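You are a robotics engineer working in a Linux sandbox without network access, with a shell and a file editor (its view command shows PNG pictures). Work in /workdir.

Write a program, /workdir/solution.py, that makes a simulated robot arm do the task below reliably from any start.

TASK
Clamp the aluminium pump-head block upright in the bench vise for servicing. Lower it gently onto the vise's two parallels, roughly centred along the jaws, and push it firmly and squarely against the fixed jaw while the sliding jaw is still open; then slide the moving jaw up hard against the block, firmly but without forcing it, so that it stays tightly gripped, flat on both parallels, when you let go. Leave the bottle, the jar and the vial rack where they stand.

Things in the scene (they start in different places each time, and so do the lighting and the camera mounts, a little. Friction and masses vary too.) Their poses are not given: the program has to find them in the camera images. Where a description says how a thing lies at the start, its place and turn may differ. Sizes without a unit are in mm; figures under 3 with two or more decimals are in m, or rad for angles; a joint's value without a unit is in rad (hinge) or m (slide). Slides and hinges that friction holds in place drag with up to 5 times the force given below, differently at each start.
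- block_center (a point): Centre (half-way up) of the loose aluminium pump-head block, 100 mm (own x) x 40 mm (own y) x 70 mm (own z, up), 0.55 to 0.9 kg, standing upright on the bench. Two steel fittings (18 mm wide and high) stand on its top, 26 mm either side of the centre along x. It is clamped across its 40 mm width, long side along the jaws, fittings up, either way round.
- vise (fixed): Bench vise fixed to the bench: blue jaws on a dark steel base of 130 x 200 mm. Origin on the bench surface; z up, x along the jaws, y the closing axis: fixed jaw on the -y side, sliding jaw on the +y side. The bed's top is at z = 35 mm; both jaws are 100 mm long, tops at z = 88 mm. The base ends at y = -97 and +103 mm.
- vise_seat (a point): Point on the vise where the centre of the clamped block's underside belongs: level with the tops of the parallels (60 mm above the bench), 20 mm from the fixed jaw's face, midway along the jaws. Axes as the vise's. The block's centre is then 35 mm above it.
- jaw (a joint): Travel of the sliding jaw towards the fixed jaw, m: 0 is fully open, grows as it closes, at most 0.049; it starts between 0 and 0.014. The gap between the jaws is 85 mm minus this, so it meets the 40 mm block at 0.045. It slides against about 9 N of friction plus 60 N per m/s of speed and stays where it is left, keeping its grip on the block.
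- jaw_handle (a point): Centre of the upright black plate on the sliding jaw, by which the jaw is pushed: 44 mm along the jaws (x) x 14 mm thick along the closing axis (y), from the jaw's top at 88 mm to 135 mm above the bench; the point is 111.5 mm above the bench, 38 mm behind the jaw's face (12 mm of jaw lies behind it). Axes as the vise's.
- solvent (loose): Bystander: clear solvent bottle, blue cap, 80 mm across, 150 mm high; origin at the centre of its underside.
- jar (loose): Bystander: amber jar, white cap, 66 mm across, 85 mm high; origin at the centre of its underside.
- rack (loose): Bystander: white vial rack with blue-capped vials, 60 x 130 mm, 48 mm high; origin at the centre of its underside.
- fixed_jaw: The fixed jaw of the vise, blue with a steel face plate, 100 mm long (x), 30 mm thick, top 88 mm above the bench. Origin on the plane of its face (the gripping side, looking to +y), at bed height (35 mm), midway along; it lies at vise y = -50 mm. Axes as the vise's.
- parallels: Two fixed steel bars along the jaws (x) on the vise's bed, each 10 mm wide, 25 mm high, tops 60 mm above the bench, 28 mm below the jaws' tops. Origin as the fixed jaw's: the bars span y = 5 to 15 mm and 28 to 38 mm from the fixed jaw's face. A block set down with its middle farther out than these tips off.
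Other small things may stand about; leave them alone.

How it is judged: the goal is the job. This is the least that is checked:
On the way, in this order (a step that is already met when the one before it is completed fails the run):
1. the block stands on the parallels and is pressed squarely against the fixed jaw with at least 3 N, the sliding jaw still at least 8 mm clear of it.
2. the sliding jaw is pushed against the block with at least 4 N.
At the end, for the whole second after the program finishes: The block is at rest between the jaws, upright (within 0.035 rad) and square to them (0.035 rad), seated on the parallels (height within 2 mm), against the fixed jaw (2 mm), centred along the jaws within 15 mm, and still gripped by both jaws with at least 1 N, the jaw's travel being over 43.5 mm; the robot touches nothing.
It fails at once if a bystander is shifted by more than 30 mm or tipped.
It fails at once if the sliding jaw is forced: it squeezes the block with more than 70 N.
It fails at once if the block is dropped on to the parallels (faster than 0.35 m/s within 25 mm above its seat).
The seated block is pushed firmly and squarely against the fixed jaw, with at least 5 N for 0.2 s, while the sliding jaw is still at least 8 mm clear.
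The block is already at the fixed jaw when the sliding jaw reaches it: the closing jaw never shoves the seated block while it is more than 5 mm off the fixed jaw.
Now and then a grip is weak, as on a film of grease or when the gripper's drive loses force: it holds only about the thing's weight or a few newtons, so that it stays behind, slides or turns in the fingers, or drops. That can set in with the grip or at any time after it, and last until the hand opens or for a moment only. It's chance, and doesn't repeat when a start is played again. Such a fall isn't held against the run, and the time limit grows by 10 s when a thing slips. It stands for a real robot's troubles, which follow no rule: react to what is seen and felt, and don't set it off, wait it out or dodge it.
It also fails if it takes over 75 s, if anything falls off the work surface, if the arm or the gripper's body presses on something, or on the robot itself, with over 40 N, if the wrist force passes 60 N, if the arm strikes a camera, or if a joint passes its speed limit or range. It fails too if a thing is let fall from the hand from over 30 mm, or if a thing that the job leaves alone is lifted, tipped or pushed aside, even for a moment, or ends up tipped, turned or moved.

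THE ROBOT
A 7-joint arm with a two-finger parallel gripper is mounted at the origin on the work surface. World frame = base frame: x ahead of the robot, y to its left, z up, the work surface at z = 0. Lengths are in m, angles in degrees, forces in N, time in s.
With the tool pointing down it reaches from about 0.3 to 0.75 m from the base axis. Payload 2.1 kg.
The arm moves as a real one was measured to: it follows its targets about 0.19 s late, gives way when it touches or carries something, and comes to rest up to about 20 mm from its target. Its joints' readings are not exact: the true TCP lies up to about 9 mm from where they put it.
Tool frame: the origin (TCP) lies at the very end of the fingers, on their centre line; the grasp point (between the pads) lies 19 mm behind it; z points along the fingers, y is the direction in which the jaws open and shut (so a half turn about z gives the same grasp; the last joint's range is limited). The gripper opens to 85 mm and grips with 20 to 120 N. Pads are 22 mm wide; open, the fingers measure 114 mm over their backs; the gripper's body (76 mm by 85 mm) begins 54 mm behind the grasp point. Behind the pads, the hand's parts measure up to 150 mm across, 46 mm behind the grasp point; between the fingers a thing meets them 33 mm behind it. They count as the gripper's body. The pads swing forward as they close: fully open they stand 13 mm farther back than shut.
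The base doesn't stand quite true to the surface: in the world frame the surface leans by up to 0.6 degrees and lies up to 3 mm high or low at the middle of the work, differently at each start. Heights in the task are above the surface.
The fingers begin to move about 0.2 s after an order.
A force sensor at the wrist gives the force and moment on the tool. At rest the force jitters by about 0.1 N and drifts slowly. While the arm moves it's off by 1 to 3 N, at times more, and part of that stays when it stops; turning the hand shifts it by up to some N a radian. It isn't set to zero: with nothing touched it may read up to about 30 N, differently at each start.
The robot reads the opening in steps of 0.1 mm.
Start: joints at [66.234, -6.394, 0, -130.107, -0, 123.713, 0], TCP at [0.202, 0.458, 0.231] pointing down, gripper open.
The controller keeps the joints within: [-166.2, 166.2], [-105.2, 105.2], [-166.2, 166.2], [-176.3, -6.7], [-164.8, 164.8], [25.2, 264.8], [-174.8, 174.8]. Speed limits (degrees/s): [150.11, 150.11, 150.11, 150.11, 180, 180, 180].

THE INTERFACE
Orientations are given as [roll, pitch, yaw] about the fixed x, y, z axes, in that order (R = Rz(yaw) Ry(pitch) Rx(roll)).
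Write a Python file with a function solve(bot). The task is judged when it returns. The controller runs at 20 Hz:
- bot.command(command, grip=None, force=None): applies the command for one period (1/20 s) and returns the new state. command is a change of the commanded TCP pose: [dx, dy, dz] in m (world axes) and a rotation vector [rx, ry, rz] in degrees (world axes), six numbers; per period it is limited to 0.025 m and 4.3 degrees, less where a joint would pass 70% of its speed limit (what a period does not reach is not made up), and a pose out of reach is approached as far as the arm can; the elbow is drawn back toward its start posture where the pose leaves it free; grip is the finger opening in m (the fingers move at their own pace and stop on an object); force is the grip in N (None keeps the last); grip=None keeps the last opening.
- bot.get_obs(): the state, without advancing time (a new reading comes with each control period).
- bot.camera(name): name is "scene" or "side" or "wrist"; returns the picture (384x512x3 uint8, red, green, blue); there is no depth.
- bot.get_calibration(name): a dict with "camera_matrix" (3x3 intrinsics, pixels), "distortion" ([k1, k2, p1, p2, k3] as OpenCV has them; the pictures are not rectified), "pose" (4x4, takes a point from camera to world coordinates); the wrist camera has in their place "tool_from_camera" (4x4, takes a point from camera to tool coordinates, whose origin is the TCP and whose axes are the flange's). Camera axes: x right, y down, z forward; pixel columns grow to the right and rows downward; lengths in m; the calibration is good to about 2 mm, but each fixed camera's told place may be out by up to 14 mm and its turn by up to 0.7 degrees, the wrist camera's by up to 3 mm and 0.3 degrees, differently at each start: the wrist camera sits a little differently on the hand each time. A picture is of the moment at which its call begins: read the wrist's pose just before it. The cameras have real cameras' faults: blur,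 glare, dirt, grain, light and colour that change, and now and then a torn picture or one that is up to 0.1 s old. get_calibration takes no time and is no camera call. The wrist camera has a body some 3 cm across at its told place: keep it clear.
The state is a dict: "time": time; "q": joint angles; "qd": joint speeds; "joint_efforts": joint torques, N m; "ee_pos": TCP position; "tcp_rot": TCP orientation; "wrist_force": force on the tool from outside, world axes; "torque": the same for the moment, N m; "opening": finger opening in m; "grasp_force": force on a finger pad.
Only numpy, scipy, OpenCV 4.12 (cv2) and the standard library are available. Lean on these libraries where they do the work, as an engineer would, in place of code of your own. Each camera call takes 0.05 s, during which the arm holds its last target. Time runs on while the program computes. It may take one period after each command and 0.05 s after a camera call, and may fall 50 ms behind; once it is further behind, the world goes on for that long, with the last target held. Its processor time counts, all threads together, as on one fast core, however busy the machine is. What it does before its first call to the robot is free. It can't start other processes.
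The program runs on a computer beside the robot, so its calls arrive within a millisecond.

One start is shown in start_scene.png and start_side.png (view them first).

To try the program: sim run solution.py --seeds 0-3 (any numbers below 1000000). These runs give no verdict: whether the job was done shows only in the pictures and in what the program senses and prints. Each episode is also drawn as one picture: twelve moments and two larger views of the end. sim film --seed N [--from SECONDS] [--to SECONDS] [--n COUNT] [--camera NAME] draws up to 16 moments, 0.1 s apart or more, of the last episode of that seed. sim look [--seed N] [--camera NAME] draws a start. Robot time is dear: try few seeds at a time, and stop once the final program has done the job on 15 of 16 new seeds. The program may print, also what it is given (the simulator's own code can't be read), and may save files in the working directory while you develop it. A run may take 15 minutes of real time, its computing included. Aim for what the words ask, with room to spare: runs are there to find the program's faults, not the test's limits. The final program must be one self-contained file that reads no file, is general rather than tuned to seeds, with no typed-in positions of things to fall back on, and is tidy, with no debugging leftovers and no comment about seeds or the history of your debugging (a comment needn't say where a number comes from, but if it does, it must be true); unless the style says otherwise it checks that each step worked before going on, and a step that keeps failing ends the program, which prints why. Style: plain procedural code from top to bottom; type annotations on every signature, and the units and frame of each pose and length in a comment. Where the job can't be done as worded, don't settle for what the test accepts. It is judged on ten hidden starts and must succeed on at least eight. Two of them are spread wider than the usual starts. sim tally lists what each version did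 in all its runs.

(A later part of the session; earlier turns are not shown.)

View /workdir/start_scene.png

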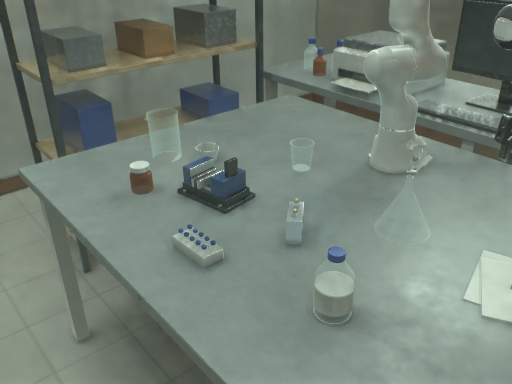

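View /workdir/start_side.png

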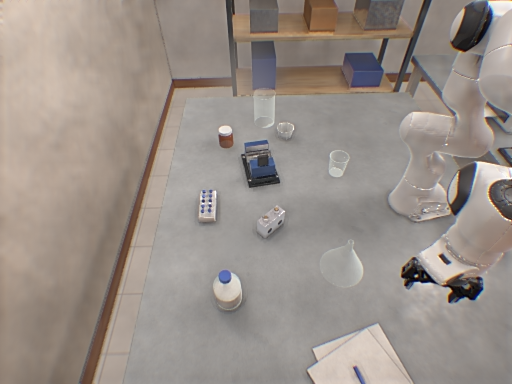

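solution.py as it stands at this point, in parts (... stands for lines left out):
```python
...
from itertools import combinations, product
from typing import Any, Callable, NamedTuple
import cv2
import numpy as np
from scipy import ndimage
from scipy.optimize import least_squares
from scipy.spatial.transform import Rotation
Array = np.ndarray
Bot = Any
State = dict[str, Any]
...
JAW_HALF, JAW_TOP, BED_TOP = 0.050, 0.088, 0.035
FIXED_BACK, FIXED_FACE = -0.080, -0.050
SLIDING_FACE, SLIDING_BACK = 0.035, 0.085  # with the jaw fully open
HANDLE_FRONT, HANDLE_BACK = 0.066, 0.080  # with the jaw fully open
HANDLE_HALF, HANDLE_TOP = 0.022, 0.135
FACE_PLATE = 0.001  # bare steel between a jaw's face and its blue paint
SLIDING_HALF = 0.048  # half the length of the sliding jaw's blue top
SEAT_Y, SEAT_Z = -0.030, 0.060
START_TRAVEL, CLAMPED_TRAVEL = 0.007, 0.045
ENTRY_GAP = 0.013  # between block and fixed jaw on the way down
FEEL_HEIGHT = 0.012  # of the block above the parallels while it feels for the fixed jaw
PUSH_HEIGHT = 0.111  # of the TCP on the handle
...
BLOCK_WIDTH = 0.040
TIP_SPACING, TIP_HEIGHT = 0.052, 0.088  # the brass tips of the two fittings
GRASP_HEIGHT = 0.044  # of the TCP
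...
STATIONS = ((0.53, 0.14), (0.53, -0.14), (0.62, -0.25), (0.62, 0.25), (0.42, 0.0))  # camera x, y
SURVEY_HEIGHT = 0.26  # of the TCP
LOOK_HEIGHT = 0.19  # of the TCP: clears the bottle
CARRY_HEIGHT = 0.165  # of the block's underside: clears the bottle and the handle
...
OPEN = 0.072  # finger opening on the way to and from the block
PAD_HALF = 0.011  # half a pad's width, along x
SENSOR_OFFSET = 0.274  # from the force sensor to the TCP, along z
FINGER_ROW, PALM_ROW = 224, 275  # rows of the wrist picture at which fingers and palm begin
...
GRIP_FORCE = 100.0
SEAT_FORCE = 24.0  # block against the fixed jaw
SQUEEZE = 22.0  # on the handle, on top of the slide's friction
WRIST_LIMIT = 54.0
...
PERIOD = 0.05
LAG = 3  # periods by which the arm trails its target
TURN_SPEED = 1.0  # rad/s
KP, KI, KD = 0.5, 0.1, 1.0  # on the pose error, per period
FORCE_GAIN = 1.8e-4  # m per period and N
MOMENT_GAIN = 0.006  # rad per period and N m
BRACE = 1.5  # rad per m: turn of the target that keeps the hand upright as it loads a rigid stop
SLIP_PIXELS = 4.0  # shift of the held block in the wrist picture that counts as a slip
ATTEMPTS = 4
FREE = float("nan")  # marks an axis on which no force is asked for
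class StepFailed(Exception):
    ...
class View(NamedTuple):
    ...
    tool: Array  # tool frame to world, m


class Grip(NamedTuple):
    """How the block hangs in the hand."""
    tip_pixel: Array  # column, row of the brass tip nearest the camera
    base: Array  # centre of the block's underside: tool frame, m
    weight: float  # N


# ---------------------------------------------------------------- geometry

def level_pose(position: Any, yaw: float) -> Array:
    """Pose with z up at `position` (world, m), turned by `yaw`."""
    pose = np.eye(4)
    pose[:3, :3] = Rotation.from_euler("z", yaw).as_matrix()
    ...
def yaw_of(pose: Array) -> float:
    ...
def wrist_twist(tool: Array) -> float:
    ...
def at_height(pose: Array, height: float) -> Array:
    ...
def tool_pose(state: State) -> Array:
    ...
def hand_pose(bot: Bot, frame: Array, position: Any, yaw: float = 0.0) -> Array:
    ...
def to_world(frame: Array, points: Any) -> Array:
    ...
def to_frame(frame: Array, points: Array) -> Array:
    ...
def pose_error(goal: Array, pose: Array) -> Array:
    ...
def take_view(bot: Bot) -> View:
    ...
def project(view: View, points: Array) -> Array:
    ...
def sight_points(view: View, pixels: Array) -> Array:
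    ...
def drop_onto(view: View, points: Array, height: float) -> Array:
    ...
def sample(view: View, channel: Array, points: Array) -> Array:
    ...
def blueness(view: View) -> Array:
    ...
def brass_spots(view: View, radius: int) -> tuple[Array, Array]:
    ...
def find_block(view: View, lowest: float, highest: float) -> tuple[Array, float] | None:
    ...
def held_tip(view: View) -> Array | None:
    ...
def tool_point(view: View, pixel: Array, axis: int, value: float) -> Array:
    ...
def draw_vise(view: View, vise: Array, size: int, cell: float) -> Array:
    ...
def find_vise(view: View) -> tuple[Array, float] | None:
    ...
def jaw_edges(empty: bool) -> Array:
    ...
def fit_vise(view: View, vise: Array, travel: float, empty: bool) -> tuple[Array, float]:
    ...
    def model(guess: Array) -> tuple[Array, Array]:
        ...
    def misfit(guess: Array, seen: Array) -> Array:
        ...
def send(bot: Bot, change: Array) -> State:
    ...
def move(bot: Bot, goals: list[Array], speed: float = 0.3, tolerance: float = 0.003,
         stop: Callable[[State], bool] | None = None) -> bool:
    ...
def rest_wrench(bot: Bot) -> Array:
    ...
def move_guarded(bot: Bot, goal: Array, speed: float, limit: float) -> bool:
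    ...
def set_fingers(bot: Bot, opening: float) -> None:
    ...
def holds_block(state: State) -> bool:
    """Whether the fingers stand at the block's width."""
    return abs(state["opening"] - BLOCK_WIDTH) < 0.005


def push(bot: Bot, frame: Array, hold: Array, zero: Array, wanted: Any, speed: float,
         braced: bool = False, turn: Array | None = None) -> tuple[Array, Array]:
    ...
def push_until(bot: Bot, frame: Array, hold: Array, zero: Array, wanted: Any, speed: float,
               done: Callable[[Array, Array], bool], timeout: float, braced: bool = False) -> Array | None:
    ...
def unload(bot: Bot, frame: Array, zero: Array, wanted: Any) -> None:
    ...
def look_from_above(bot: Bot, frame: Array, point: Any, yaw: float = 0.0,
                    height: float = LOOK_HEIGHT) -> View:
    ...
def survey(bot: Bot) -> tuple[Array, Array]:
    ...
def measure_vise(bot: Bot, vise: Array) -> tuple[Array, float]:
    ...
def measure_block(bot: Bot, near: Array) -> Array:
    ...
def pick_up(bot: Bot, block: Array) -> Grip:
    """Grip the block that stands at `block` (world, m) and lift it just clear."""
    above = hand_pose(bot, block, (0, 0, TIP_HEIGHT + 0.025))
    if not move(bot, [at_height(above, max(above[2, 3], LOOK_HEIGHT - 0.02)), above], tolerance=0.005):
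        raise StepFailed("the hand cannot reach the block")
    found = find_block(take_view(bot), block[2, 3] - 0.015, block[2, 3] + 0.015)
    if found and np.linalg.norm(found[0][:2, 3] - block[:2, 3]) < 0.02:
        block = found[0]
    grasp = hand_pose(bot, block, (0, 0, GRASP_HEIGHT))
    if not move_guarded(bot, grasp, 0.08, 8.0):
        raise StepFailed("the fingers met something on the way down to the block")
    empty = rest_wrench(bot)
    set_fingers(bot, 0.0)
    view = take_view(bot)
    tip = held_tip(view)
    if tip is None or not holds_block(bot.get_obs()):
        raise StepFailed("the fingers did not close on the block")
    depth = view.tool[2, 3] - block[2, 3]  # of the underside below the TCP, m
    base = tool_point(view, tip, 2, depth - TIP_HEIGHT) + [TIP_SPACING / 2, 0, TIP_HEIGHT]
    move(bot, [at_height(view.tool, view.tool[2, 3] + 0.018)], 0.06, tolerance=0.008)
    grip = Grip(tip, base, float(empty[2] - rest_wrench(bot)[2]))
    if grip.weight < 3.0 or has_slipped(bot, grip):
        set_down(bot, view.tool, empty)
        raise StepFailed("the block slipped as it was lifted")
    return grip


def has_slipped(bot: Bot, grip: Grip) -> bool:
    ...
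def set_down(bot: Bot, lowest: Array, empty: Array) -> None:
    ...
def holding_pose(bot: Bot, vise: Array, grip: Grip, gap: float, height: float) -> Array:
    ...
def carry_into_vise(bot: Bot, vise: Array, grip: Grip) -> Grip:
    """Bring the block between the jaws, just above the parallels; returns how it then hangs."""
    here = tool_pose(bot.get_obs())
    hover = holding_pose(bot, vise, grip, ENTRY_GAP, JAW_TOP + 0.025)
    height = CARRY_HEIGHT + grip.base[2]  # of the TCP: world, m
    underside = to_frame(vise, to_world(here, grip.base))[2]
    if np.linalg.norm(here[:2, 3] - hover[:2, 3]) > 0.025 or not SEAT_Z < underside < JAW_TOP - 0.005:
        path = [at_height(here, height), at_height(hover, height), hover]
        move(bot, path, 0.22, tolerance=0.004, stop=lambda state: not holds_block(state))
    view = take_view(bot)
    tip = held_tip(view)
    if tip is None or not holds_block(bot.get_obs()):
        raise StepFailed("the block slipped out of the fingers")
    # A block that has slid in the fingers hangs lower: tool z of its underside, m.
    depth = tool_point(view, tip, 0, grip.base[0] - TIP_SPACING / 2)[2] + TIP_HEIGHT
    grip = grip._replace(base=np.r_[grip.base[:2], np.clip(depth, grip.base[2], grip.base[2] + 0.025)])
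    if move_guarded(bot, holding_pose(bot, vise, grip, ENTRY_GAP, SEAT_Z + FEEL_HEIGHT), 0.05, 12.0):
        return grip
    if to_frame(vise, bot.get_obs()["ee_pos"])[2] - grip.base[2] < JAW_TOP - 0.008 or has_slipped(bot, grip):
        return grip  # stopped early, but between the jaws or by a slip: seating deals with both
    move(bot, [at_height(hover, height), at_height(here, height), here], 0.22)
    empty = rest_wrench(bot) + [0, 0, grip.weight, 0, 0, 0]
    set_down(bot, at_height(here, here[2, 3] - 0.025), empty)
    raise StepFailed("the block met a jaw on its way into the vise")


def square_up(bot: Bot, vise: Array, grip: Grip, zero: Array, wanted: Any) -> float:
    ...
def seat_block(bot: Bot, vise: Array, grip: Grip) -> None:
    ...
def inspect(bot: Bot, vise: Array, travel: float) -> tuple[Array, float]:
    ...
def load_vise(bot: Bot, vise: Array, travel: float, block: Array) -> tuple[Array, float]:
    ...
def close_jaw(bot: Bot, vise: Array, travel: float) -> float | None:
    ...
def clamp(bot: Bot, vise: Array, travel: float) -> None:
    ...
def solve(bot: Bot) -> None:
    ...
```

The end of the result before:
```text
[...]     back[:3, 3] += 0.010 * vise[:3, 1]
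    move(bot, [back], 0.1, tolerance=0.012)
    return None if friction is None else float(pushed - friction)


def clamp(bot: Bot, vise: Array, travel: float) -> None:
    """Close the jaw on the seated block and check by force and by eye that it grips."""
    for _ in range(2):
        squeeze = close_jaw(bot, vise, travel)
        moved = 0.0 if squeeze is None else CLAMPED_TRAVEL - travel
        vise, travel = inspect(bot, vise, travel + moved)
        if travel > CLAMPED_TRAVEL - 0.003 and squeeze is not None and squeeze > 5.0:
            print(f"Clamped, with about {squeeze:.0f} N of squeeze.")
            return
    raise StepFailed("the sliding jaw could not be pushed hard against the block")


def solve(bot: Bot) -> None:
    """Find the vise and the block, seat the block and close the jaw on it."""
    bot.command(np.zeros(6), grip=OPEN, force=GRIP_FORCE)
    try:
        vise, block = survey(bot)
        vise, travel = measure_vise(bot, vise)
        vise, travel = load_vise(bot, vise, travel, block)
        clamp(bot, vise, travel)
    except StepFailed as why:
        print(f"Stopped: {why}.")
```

```bash
cd /workdir; python3 - <<'E'
s=open('solution.py').read()
def rep(a,b):
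    global s
    assert s.count(a)==1,a
    s=s.replace(a,b)
rep("    weight: float  # N\n","    weight: float  # N\n    empty: Array  # wrist force (N) and moment (N m) without the block, world axes\n")
rep("rest_wrench(bot)[2]))","rest_wrench(bot)[2]), empty)")
rep('''"""Whether the fingers stand at the block's width."""
    return abs(state["opening"] - BLOCK_WIDTH) < 0.005''','''"""Whether the fingers are still kept apart by the block."""
    return state["opening"] > BLOCK_WIDTH - 0.010''')
a=s.index("    if tip is None or not holds_block(bot.get_obs()):\n        raise StepFailed(\"the block slipped out"); b=s.index("    if move_guarded(bot, holding_pose")
s=s[:a]+'''    if not holds_block(bot.get_obs()) or (tip is None and grip.empty[2] - rest_wrench(bot)[2] < grip.weight / 2):
        raise StepFailed("the block slipped out of the fingers")
    if tip is not None:  # a block that has slid in the fingers hangs lower: tool z of its underside, m
        depth = tool_point(view, tip, 0, grip.base[0] - TIP_SPACING / 2)[2] + TIP_HEIGHT
        grip = grip._replace(base=np.r_[grip.base[:2], np.clip(depth, grip.base[2], grip.base[2] + 0.025)])
'''+s[b:]
rep('''    empty = rest_wrench(bot) + [0, 0, grip.weight, 0, 0, 0]
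    set_down(bot, at_height(here, here[2, 3] - 0.025), empty)''','''    set_down(bot, at_height(here, here[2, 3] - 0.025), grip.empty)''')
rep('''    if tip is None or not holds_block(bot.get_obs()):
        raise StepFailed("the fingers did not close''','''    if tip is None or abs(bot.get_obs()["opening"] - BLOCK_WIDTH) > 0.005:
        raise StepFailed("the fingers did not close''')
open('solution.py','w').write(s)
E
sim run solution.py --seeds 100-107
```

```text
seed 100: ran (41.95 s)
  peaks (forces smoothed over 0.04 s; joint_speed as a share of its limit): {'wrist_N': 37.91, 'joint_speed': 0.46}
  printed:
    Seen: block +2.4 mm along the jaws, +0.6 mm off the fixed jaw, 0.001 rad askew; jaw travel 4.0 mm.
    Seen: block +3.0 mm along the jaws, +0.3 mm off the fixed jaw, 0.004 rad askew; jaw travel 45.6 mm.
    Clamped, with about 22 N of squeeze.
seed 101: ran (41.25 s, 0.05 s of it while the program computed)
  peaks (forces smoothed over 0.04 s; joint_speed as a share of its limit): {'wrist_N': 37.05, 'joint_speed': 0.39}
  printed:
    Seen: block +1.7 mm along the jaws, +1.1 mm off the fixed jaw, 0.001 rad askew; jaw travel 5.9 mm.
    Seen: block +2.1 mm along the jaws, +1.0 mm off the fixed jaw, 0.005 rad askew; jaw travel 45.1 mm.
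    Clamped, with about 22 N of squeeze.
seed 102: ran (41.15 s)
  peaks (forces smoothed over 0.04 s; joint_speed as a share of its limit): {'wrist_N': 35.59, 'joint_speed': 0.4}
  printed:
    Seen: block -2.4 mm along the jaws, -0.1 mm off the fixed jaw, 0.006 rad askew; jaw travel 5.0 mm.
    Seen: block -2.2 mm along the jaws, +0.1 mm off the fixed jaw, 0.003 rad askew; jaw travel 44.7 mm.
    Clamped, with about 20 N of squeeze.
seed 103: ran (40.1 s)
  peaks (forces smoothed over 0.04 s; joint_speed as a share of its limit): {'wrist_N': 36.87, 'joint_speed': 0.41}
  printed:
    Seen: block +1.2 mm along the jaws, +0.1 mm off the fixed jaw, 0.002 rad askew; jaw travel 8.4 mm.
    Seen: block +1.2 mm along the jaws, +0.8 mm off the fixed jaw, 0.008 rad askew; jaw travel 45.1 mm.
    Clamped, with about 22 N of squeeze.
seed 104: ran (41.0 s)
  peaks (forces smoothed over 0.04 s; joint_speed as a share of its limit): {'wrist_N': 35.34, 'joint_speed': 0.4}
  printed:
    Seen: block +1.7 mm along the jaws, -0.3 mm off the fixed jaw, 0.004 rad askew; jaw travel 14.0 mm.
    Seen: block +1.5 mm along the jaws, +0.0 mm off the fixed jaw, 0.001 rad askew; jaw travel 45.5 mm.
    Clamped, with about 20 N of squeeze.
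seed 105: ran (49.95 s, 0.05 s of it while the program computed)
  peaks (forces smoothed over 0.04 s; joint_speed as a share of its limit): {'wrist_N': 36.48, 'joint_speed': 0.4}
  printed:
    Trying again: the block slipped as it was lifted.
    Seen: block -1.7 mm along the jaws, +0.5 mm off the fixed jaw, 0.008 rad askew; jaw travel 6.5 mm.
    Seen: block -1.7 mm along the jaws, +0.2 mm off the fixed jaw, 0.001 rad askew; jaw travel 46.1 mm.
    Clamped, with about 22 N of squeeze.
seed 106: ran (40.75 s)
  peaks (forces smoothed over 0.04 s; joint_speed as a share of its limit): {'wrist_N': 36.57, 'joint_speed': 0.59}
  printed:
    Seen: block +0.4 mm along the jaws, -0.7 mm off the fixed jaw, 0.003 rad askew; jaw travel 3.6 mm.
    Seen: block +0.3 mm along the jaws, -1.0 mm off the fixed jaw, 0.013 rad askew; jaw travel 46.3 mm.
    Clamped, with about 22 N of squeeze.
seed 107: ran (40.95 s)
  peaks (forces smoothed over 0.04 s; joint_speed as a share of its limit): {'wrist_N': 35.72, 'joint_speed': 0.58}
  printed:
    Seen: block -0.6 mm along the jaws, -0.3 mm off the fixed jaw, 0.003 rad askew; jaw travel 14.3 mm.
    Seen: block +0.1 mm along the jaws, -0.4 mm off the fixed jaw, 0.004 rad askew; jaw travel 46.8 mm.
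    Clamped, with about 21 N of squeeze.
seed 100 drawn, picture: /workdir/pics/film_35_100.png
seed 101 drawn, picture: /workdir/pics/film_35_101.png
seed 102 drawn, picture: /workdir/pics/film_35_102.png
seed 103 drawn, picture: /workdir/pics/film_35_103.png
seed 104 drawn, picture: /workdir/pics/film_35_104.png
seed 105 drawn, picture: /workdir/pics/film_35_105.png
seed 106 drawn, picture: /workdir/pics/film_35_106.png
seed 107 drawn, picture: /workdir/pics/film_35_107.png
8 run
```

```bash
cd /workdir; sim run solution.py --seeds 108-115 | grep -v drawn; python3 - <<'E'
import cv2,numpy as np,glob
F=[sorted(glob.glob(f'pics/film_*_{s}.png'))[-1] for s in range(100,116)]
I=[cv2.imread(f) for f in F]
w=[cv2.putText(i[700:1000,130:470].copy(),str(100+k),(5,25),0,.8,(0,0,255),2) for k,i in enumerate(I)]
cv2.imwrite('m.png',np.vstack([np.hstack(w[i:i+4]) for i in range(0,16,4)]))
d=[np.hstack([i[:225,:300],i[450:675,900:1200]]) for i in I]
cv2.imwrite('m2.png',np.vstack([np.hstack(d[i:i+3]+[d[0]*0]*(3-len(d[i:i+3]))) for i in range(0,16,3)]))
E
```

View /workdir/m.png

View /workdir/m2.png

```text
seed 108: ran (41.1 s)
  peaks (forces smoothed over 0.04 s; joint_speed as a share of its limit): {'wrist_N': 35.58, 'joint_speed': 0.59}
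  printed:
    Seen: block -4.5 mm along the jaws, -0.2 mm off the fixed jaw, 0.002 rad askew; jaw travel 10.8 mm.
    Seen: block -4.7 mm along the jaws, -0.2 mm off the fixed jaw, 0.002 rad askew; jaw travel 45.6 mm.
    Clamped, with about 20 N of squeeze.
seed 109: ran (44.2 s)
  peaks (forces smoothed over 0.04 s; joint_speed as a share of its limit): {'wrist_N': 36.3, 'joint_speed': 0.43}
  printed:
    Seen: block -3.0 mm along the jaws, +1.1 mm off the fixed jaw, 0.010 rad askew; jaw travel 15.0 mm.
    Seen: block -3.1 mm along the jaws, +1.0 mm off the fixed jaw, 0.000 rad askew; jaw travel 46.6 mm.
    Clamped, with about 22 N of squeeze.
seed 110: ran (39.1 s)
  peaks (forces smoothed over 0.04 s; joint_speed as a share of its limit): {'wrist_N': 34.87, 'joint_speed': 0.48}
  printed:
    Seen: block +1.1 mm along the jaws, +0.0 mm off the fixed jaw, 0.001 rad askew; jaw travel 9.5 mm.
    Seen: block +1.2 mm along the jaws, -0.3 mm off the fixed jaw, 0.001 rad askew; jaw travel 45.8 mm.
    Clamped, with about 21 N of squeeze.
seed 111: ran (41.75 s)
  peaks (forces smoothed over 0.04 s; joint_speed as a share of its limit): {'wrist_N': 35.91, 'joint_speed': 0.4}
  printed:
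    Seen: block +1.2 mm along the jaws, +0.7 mm off the fixed jaw, 0.001 rad askew; jaw travel 6.7 mm.
    Seen: block +1.1 mm along the jaws, +0.3 mm off the fixed jaw, 0.003 rad askew; jaw travel 46.0 mm.
    Clamped, with about 21 N of squeeze.
seed 112: ran (42.35 s)
  peaks (forces smoothed over 0.04 s; joint_speed as a share of its limit): {'wrist_N': 37.43, 'joint_speed': 0.62}
  printed:
    Seen: block -5.1 mm along the jaws, +0.9 mm off the fixed jaw, 0.011 rad askew; jaw travel 10.8 mm.
    Seen: block -4.9 mm along the jaws, +0.1 mm off the fixed jaw, 0.003 rad askew; jaw travel 45.2 mm.
    Clamped, with about 22 N of squeeze.
seed 113: ran (38.7 s)
  peaks (forces smoothed over 0.04 s; joint_speed as a share of its limit): {'wrist_N': 35.49, 'joint_speed': 0.4}
  printed:
    Seen: block -0.8 mm along the jaws, +0.7 mm off the fixed jaw, 0.001 rad askew; jaw travel 12.4 mm.
    Seen: block -0.3 mm along the jaws, +0.5 mm off the fixed jaw, 0.005 rad askew; jaw travel 44.1 mm.
    Clamped, with about 21 N of squeeze.
seed 114: ran (41.05 s)
  peaks (forces smoothed over 0.04 s; joint_speed as a share of its limit): {'wrist_N': 38.22, 'joint_speed': 0.39}
  printed:
    Seen: block -1.5 mm along the jaws, +1.1 mm off the fixed jaw, 0.000 rad askew; jaw travel 4.3 mm.
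    Seen: block -1.6 mm along the jaws, +1.0 mm off the fixed jaw, 0.003 rad askew; jaw travel 45.4 mm.
    Clamped, with about 23 N of squeeze.
seed 115: ran (61.65 s, 0.05 s of it while the program computed)
  peaks (forces smoothed over 0.04 s; joint_speed as a share of its limit): {'wrist_N': 39.79, 'joint_speed': 0.46}
  printed:
    Trying again: the block slipped as it was lifted.
    Trying again: the block slipped as it was lifted.
    Seen: block +1.0 mm along the jaws, +0.3 mm off the fixed jaw, 0.007 rad askew; jaw travel 8.9 mm.
    Seen: block +0.6 mm along the jaws, +0.0 mm off the fixed jaw, 0.004 rad askew; jaw travel 46.3 mm.
    Clamped, with about 23 N of squeeze.
8 run
```

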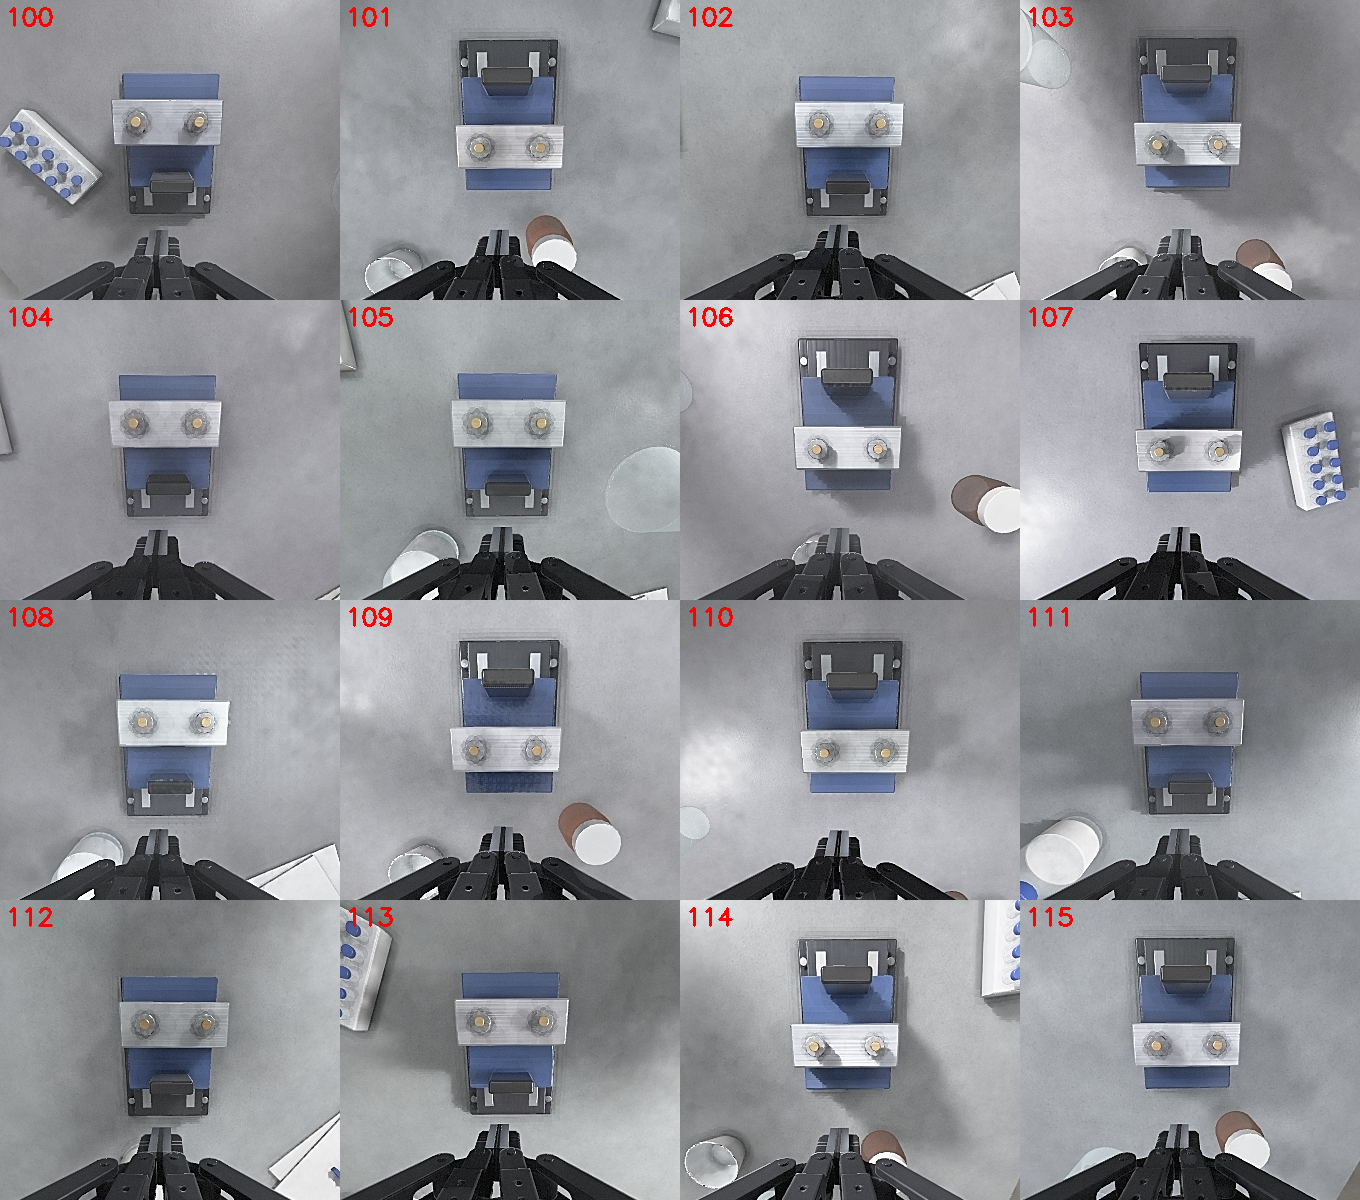

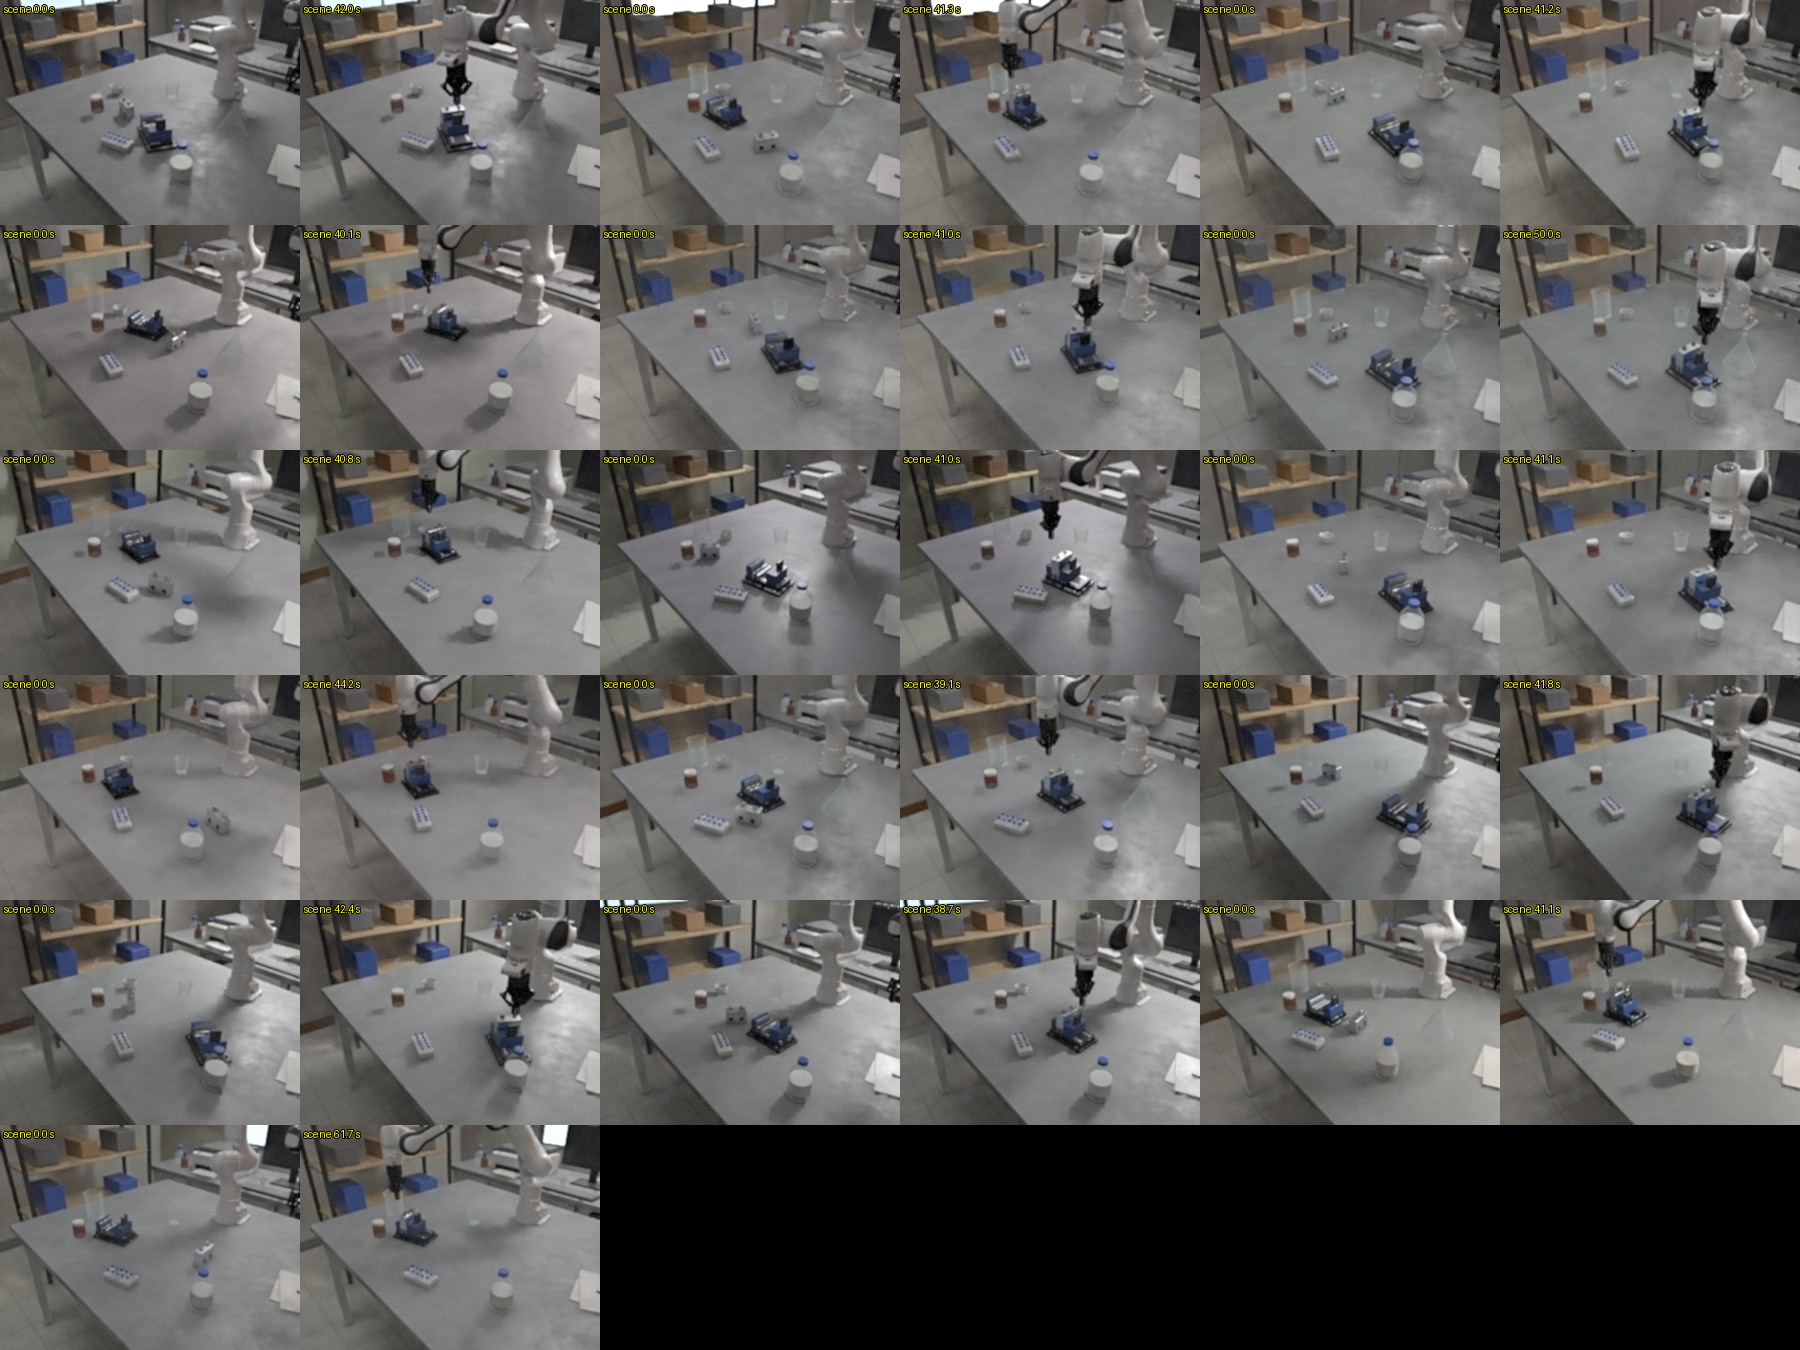

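```bash
cd /workdir; python3 - <<'E'
import numpy as np
T=np.array([[-0.7788,0.3116,-0.5445,1.2594],[0.6271,0.4117,-0.6613,0.8334],[0.0181,-0.8564,-0.516,0.7375]])
ray=lambda u,v:T[:,:3]@[(u-255.5)/493.3,(v-191.5)/493.3,1]
for n,b,t in (('beaker',(167,156),(163,114)),('funnel',(403,229),(411,175)),('bottle',(333,312),(337,252))):
    r=ray(*b);P=T[:,3]-r*T[2,3]/r[2];r=ray(*t);s=(P-T[:,3])[:2]@r[:2]/(r[:2]@r[:2]);print(n,P.round(3),(T[2,3]+s*r[2]).round(3))
E
sim film --seed 115 --from 11 --to 36 --n 16 --camera side; sim tally | tail -25; head -20 solution.py
```

```text
beaker [ 0.571 -0.461  0.   ] 0.146
funnel [0.294 0.267 0.   ] 0.159
bottle [0.656 0.361 0.   ] 0.155
picture: /workdir/pics/part_1_115.png
version 1, p0.py: 1 runs, on seeds 0; peak wrist force 0 N, highest fall 0 mm, largest shift of a thing to be left alone 0 mm
version 2, p1.py: 4 runs, on seeds 1-4; peak wrist force 1 N, highest fall 0 mm, largest shift of a thing to be left alone 0 mm
version 3, dev.py: 1 runs, on seeds 1; peak wrist force 51 N, highest fall 0 mm, largest shift of a thing to be left alone 0 mm
version 4, dev.py: 1 runs, on seeds 2; peak wrist force 9 N, highest fall 0 mm, largest shift of a thing to be left alone 0 mm
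version 5, dev.py: 4 runs, on seeds 2-5; peak wrist force 17 N, highest fall 6 mm, largest shift of a thing to be left alone 0 mm
version 6, dev.py: 4 runs, on seeds 2-5; peak wrist force 38 N, highest fall 0 mm, largest shift of a thing to be left alone 0 mm
version 7, dev.py: 8 runs, on seeds 6-13; peak wrist force 37 N, highest fall 0 mm, largest shift of a thing to be left alone 0 mm
version 8, dev.py: 2 runs, on seeds 1,7; peak wrist force 10 N, highest fall 138 mm, largest shift of a thing to be left alone 0 mm
version 9, dev.py: 2 runs, on seeds 1,7; peak wrist force 53 N, highest fall 0 mm, largest shift of a thing to be left alone 0 mm
version 10, solution.py as it stands: 16 runs, on seeds 100-115; peak wrist force 40 N, highest fall 0 mm, largest shift of a thing to be left alone 0 mm
"""Clamp the pump-head block in the bench vise.

The wrist camera finds the vise by its blue jaws and the block by the brass tips of its fittings.
The fixed jaw, the parallels and the end of the sliding jaw's travel are then found by touch.

Lengths are in m, forces in N, times in s and angles in rad unless stated. A pose is a 4x4
matrix that takes a point from the named frame to the world (the robot's base frame).
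"""
from itertools import combinations, product
from typing import Any, Callable, NamedTuple

import cv2
import numpy as np
from scipy import ndimage
from scipy.optimize import least_squares
from scipy.spatial.transform import Rotation

Array = np.ndarray
Bot = Any
State = dict[str, Any]
```

View /workdir/pics/part_1_115.png

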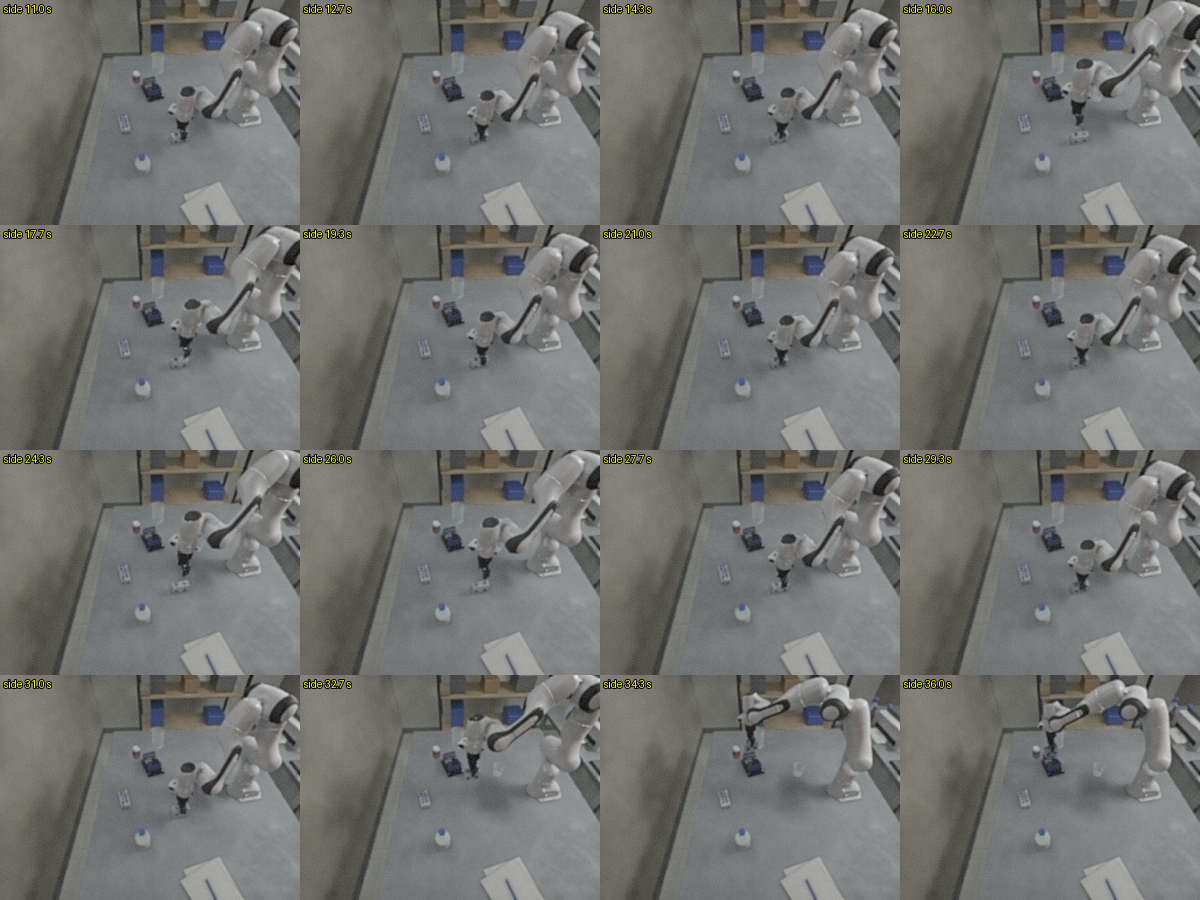

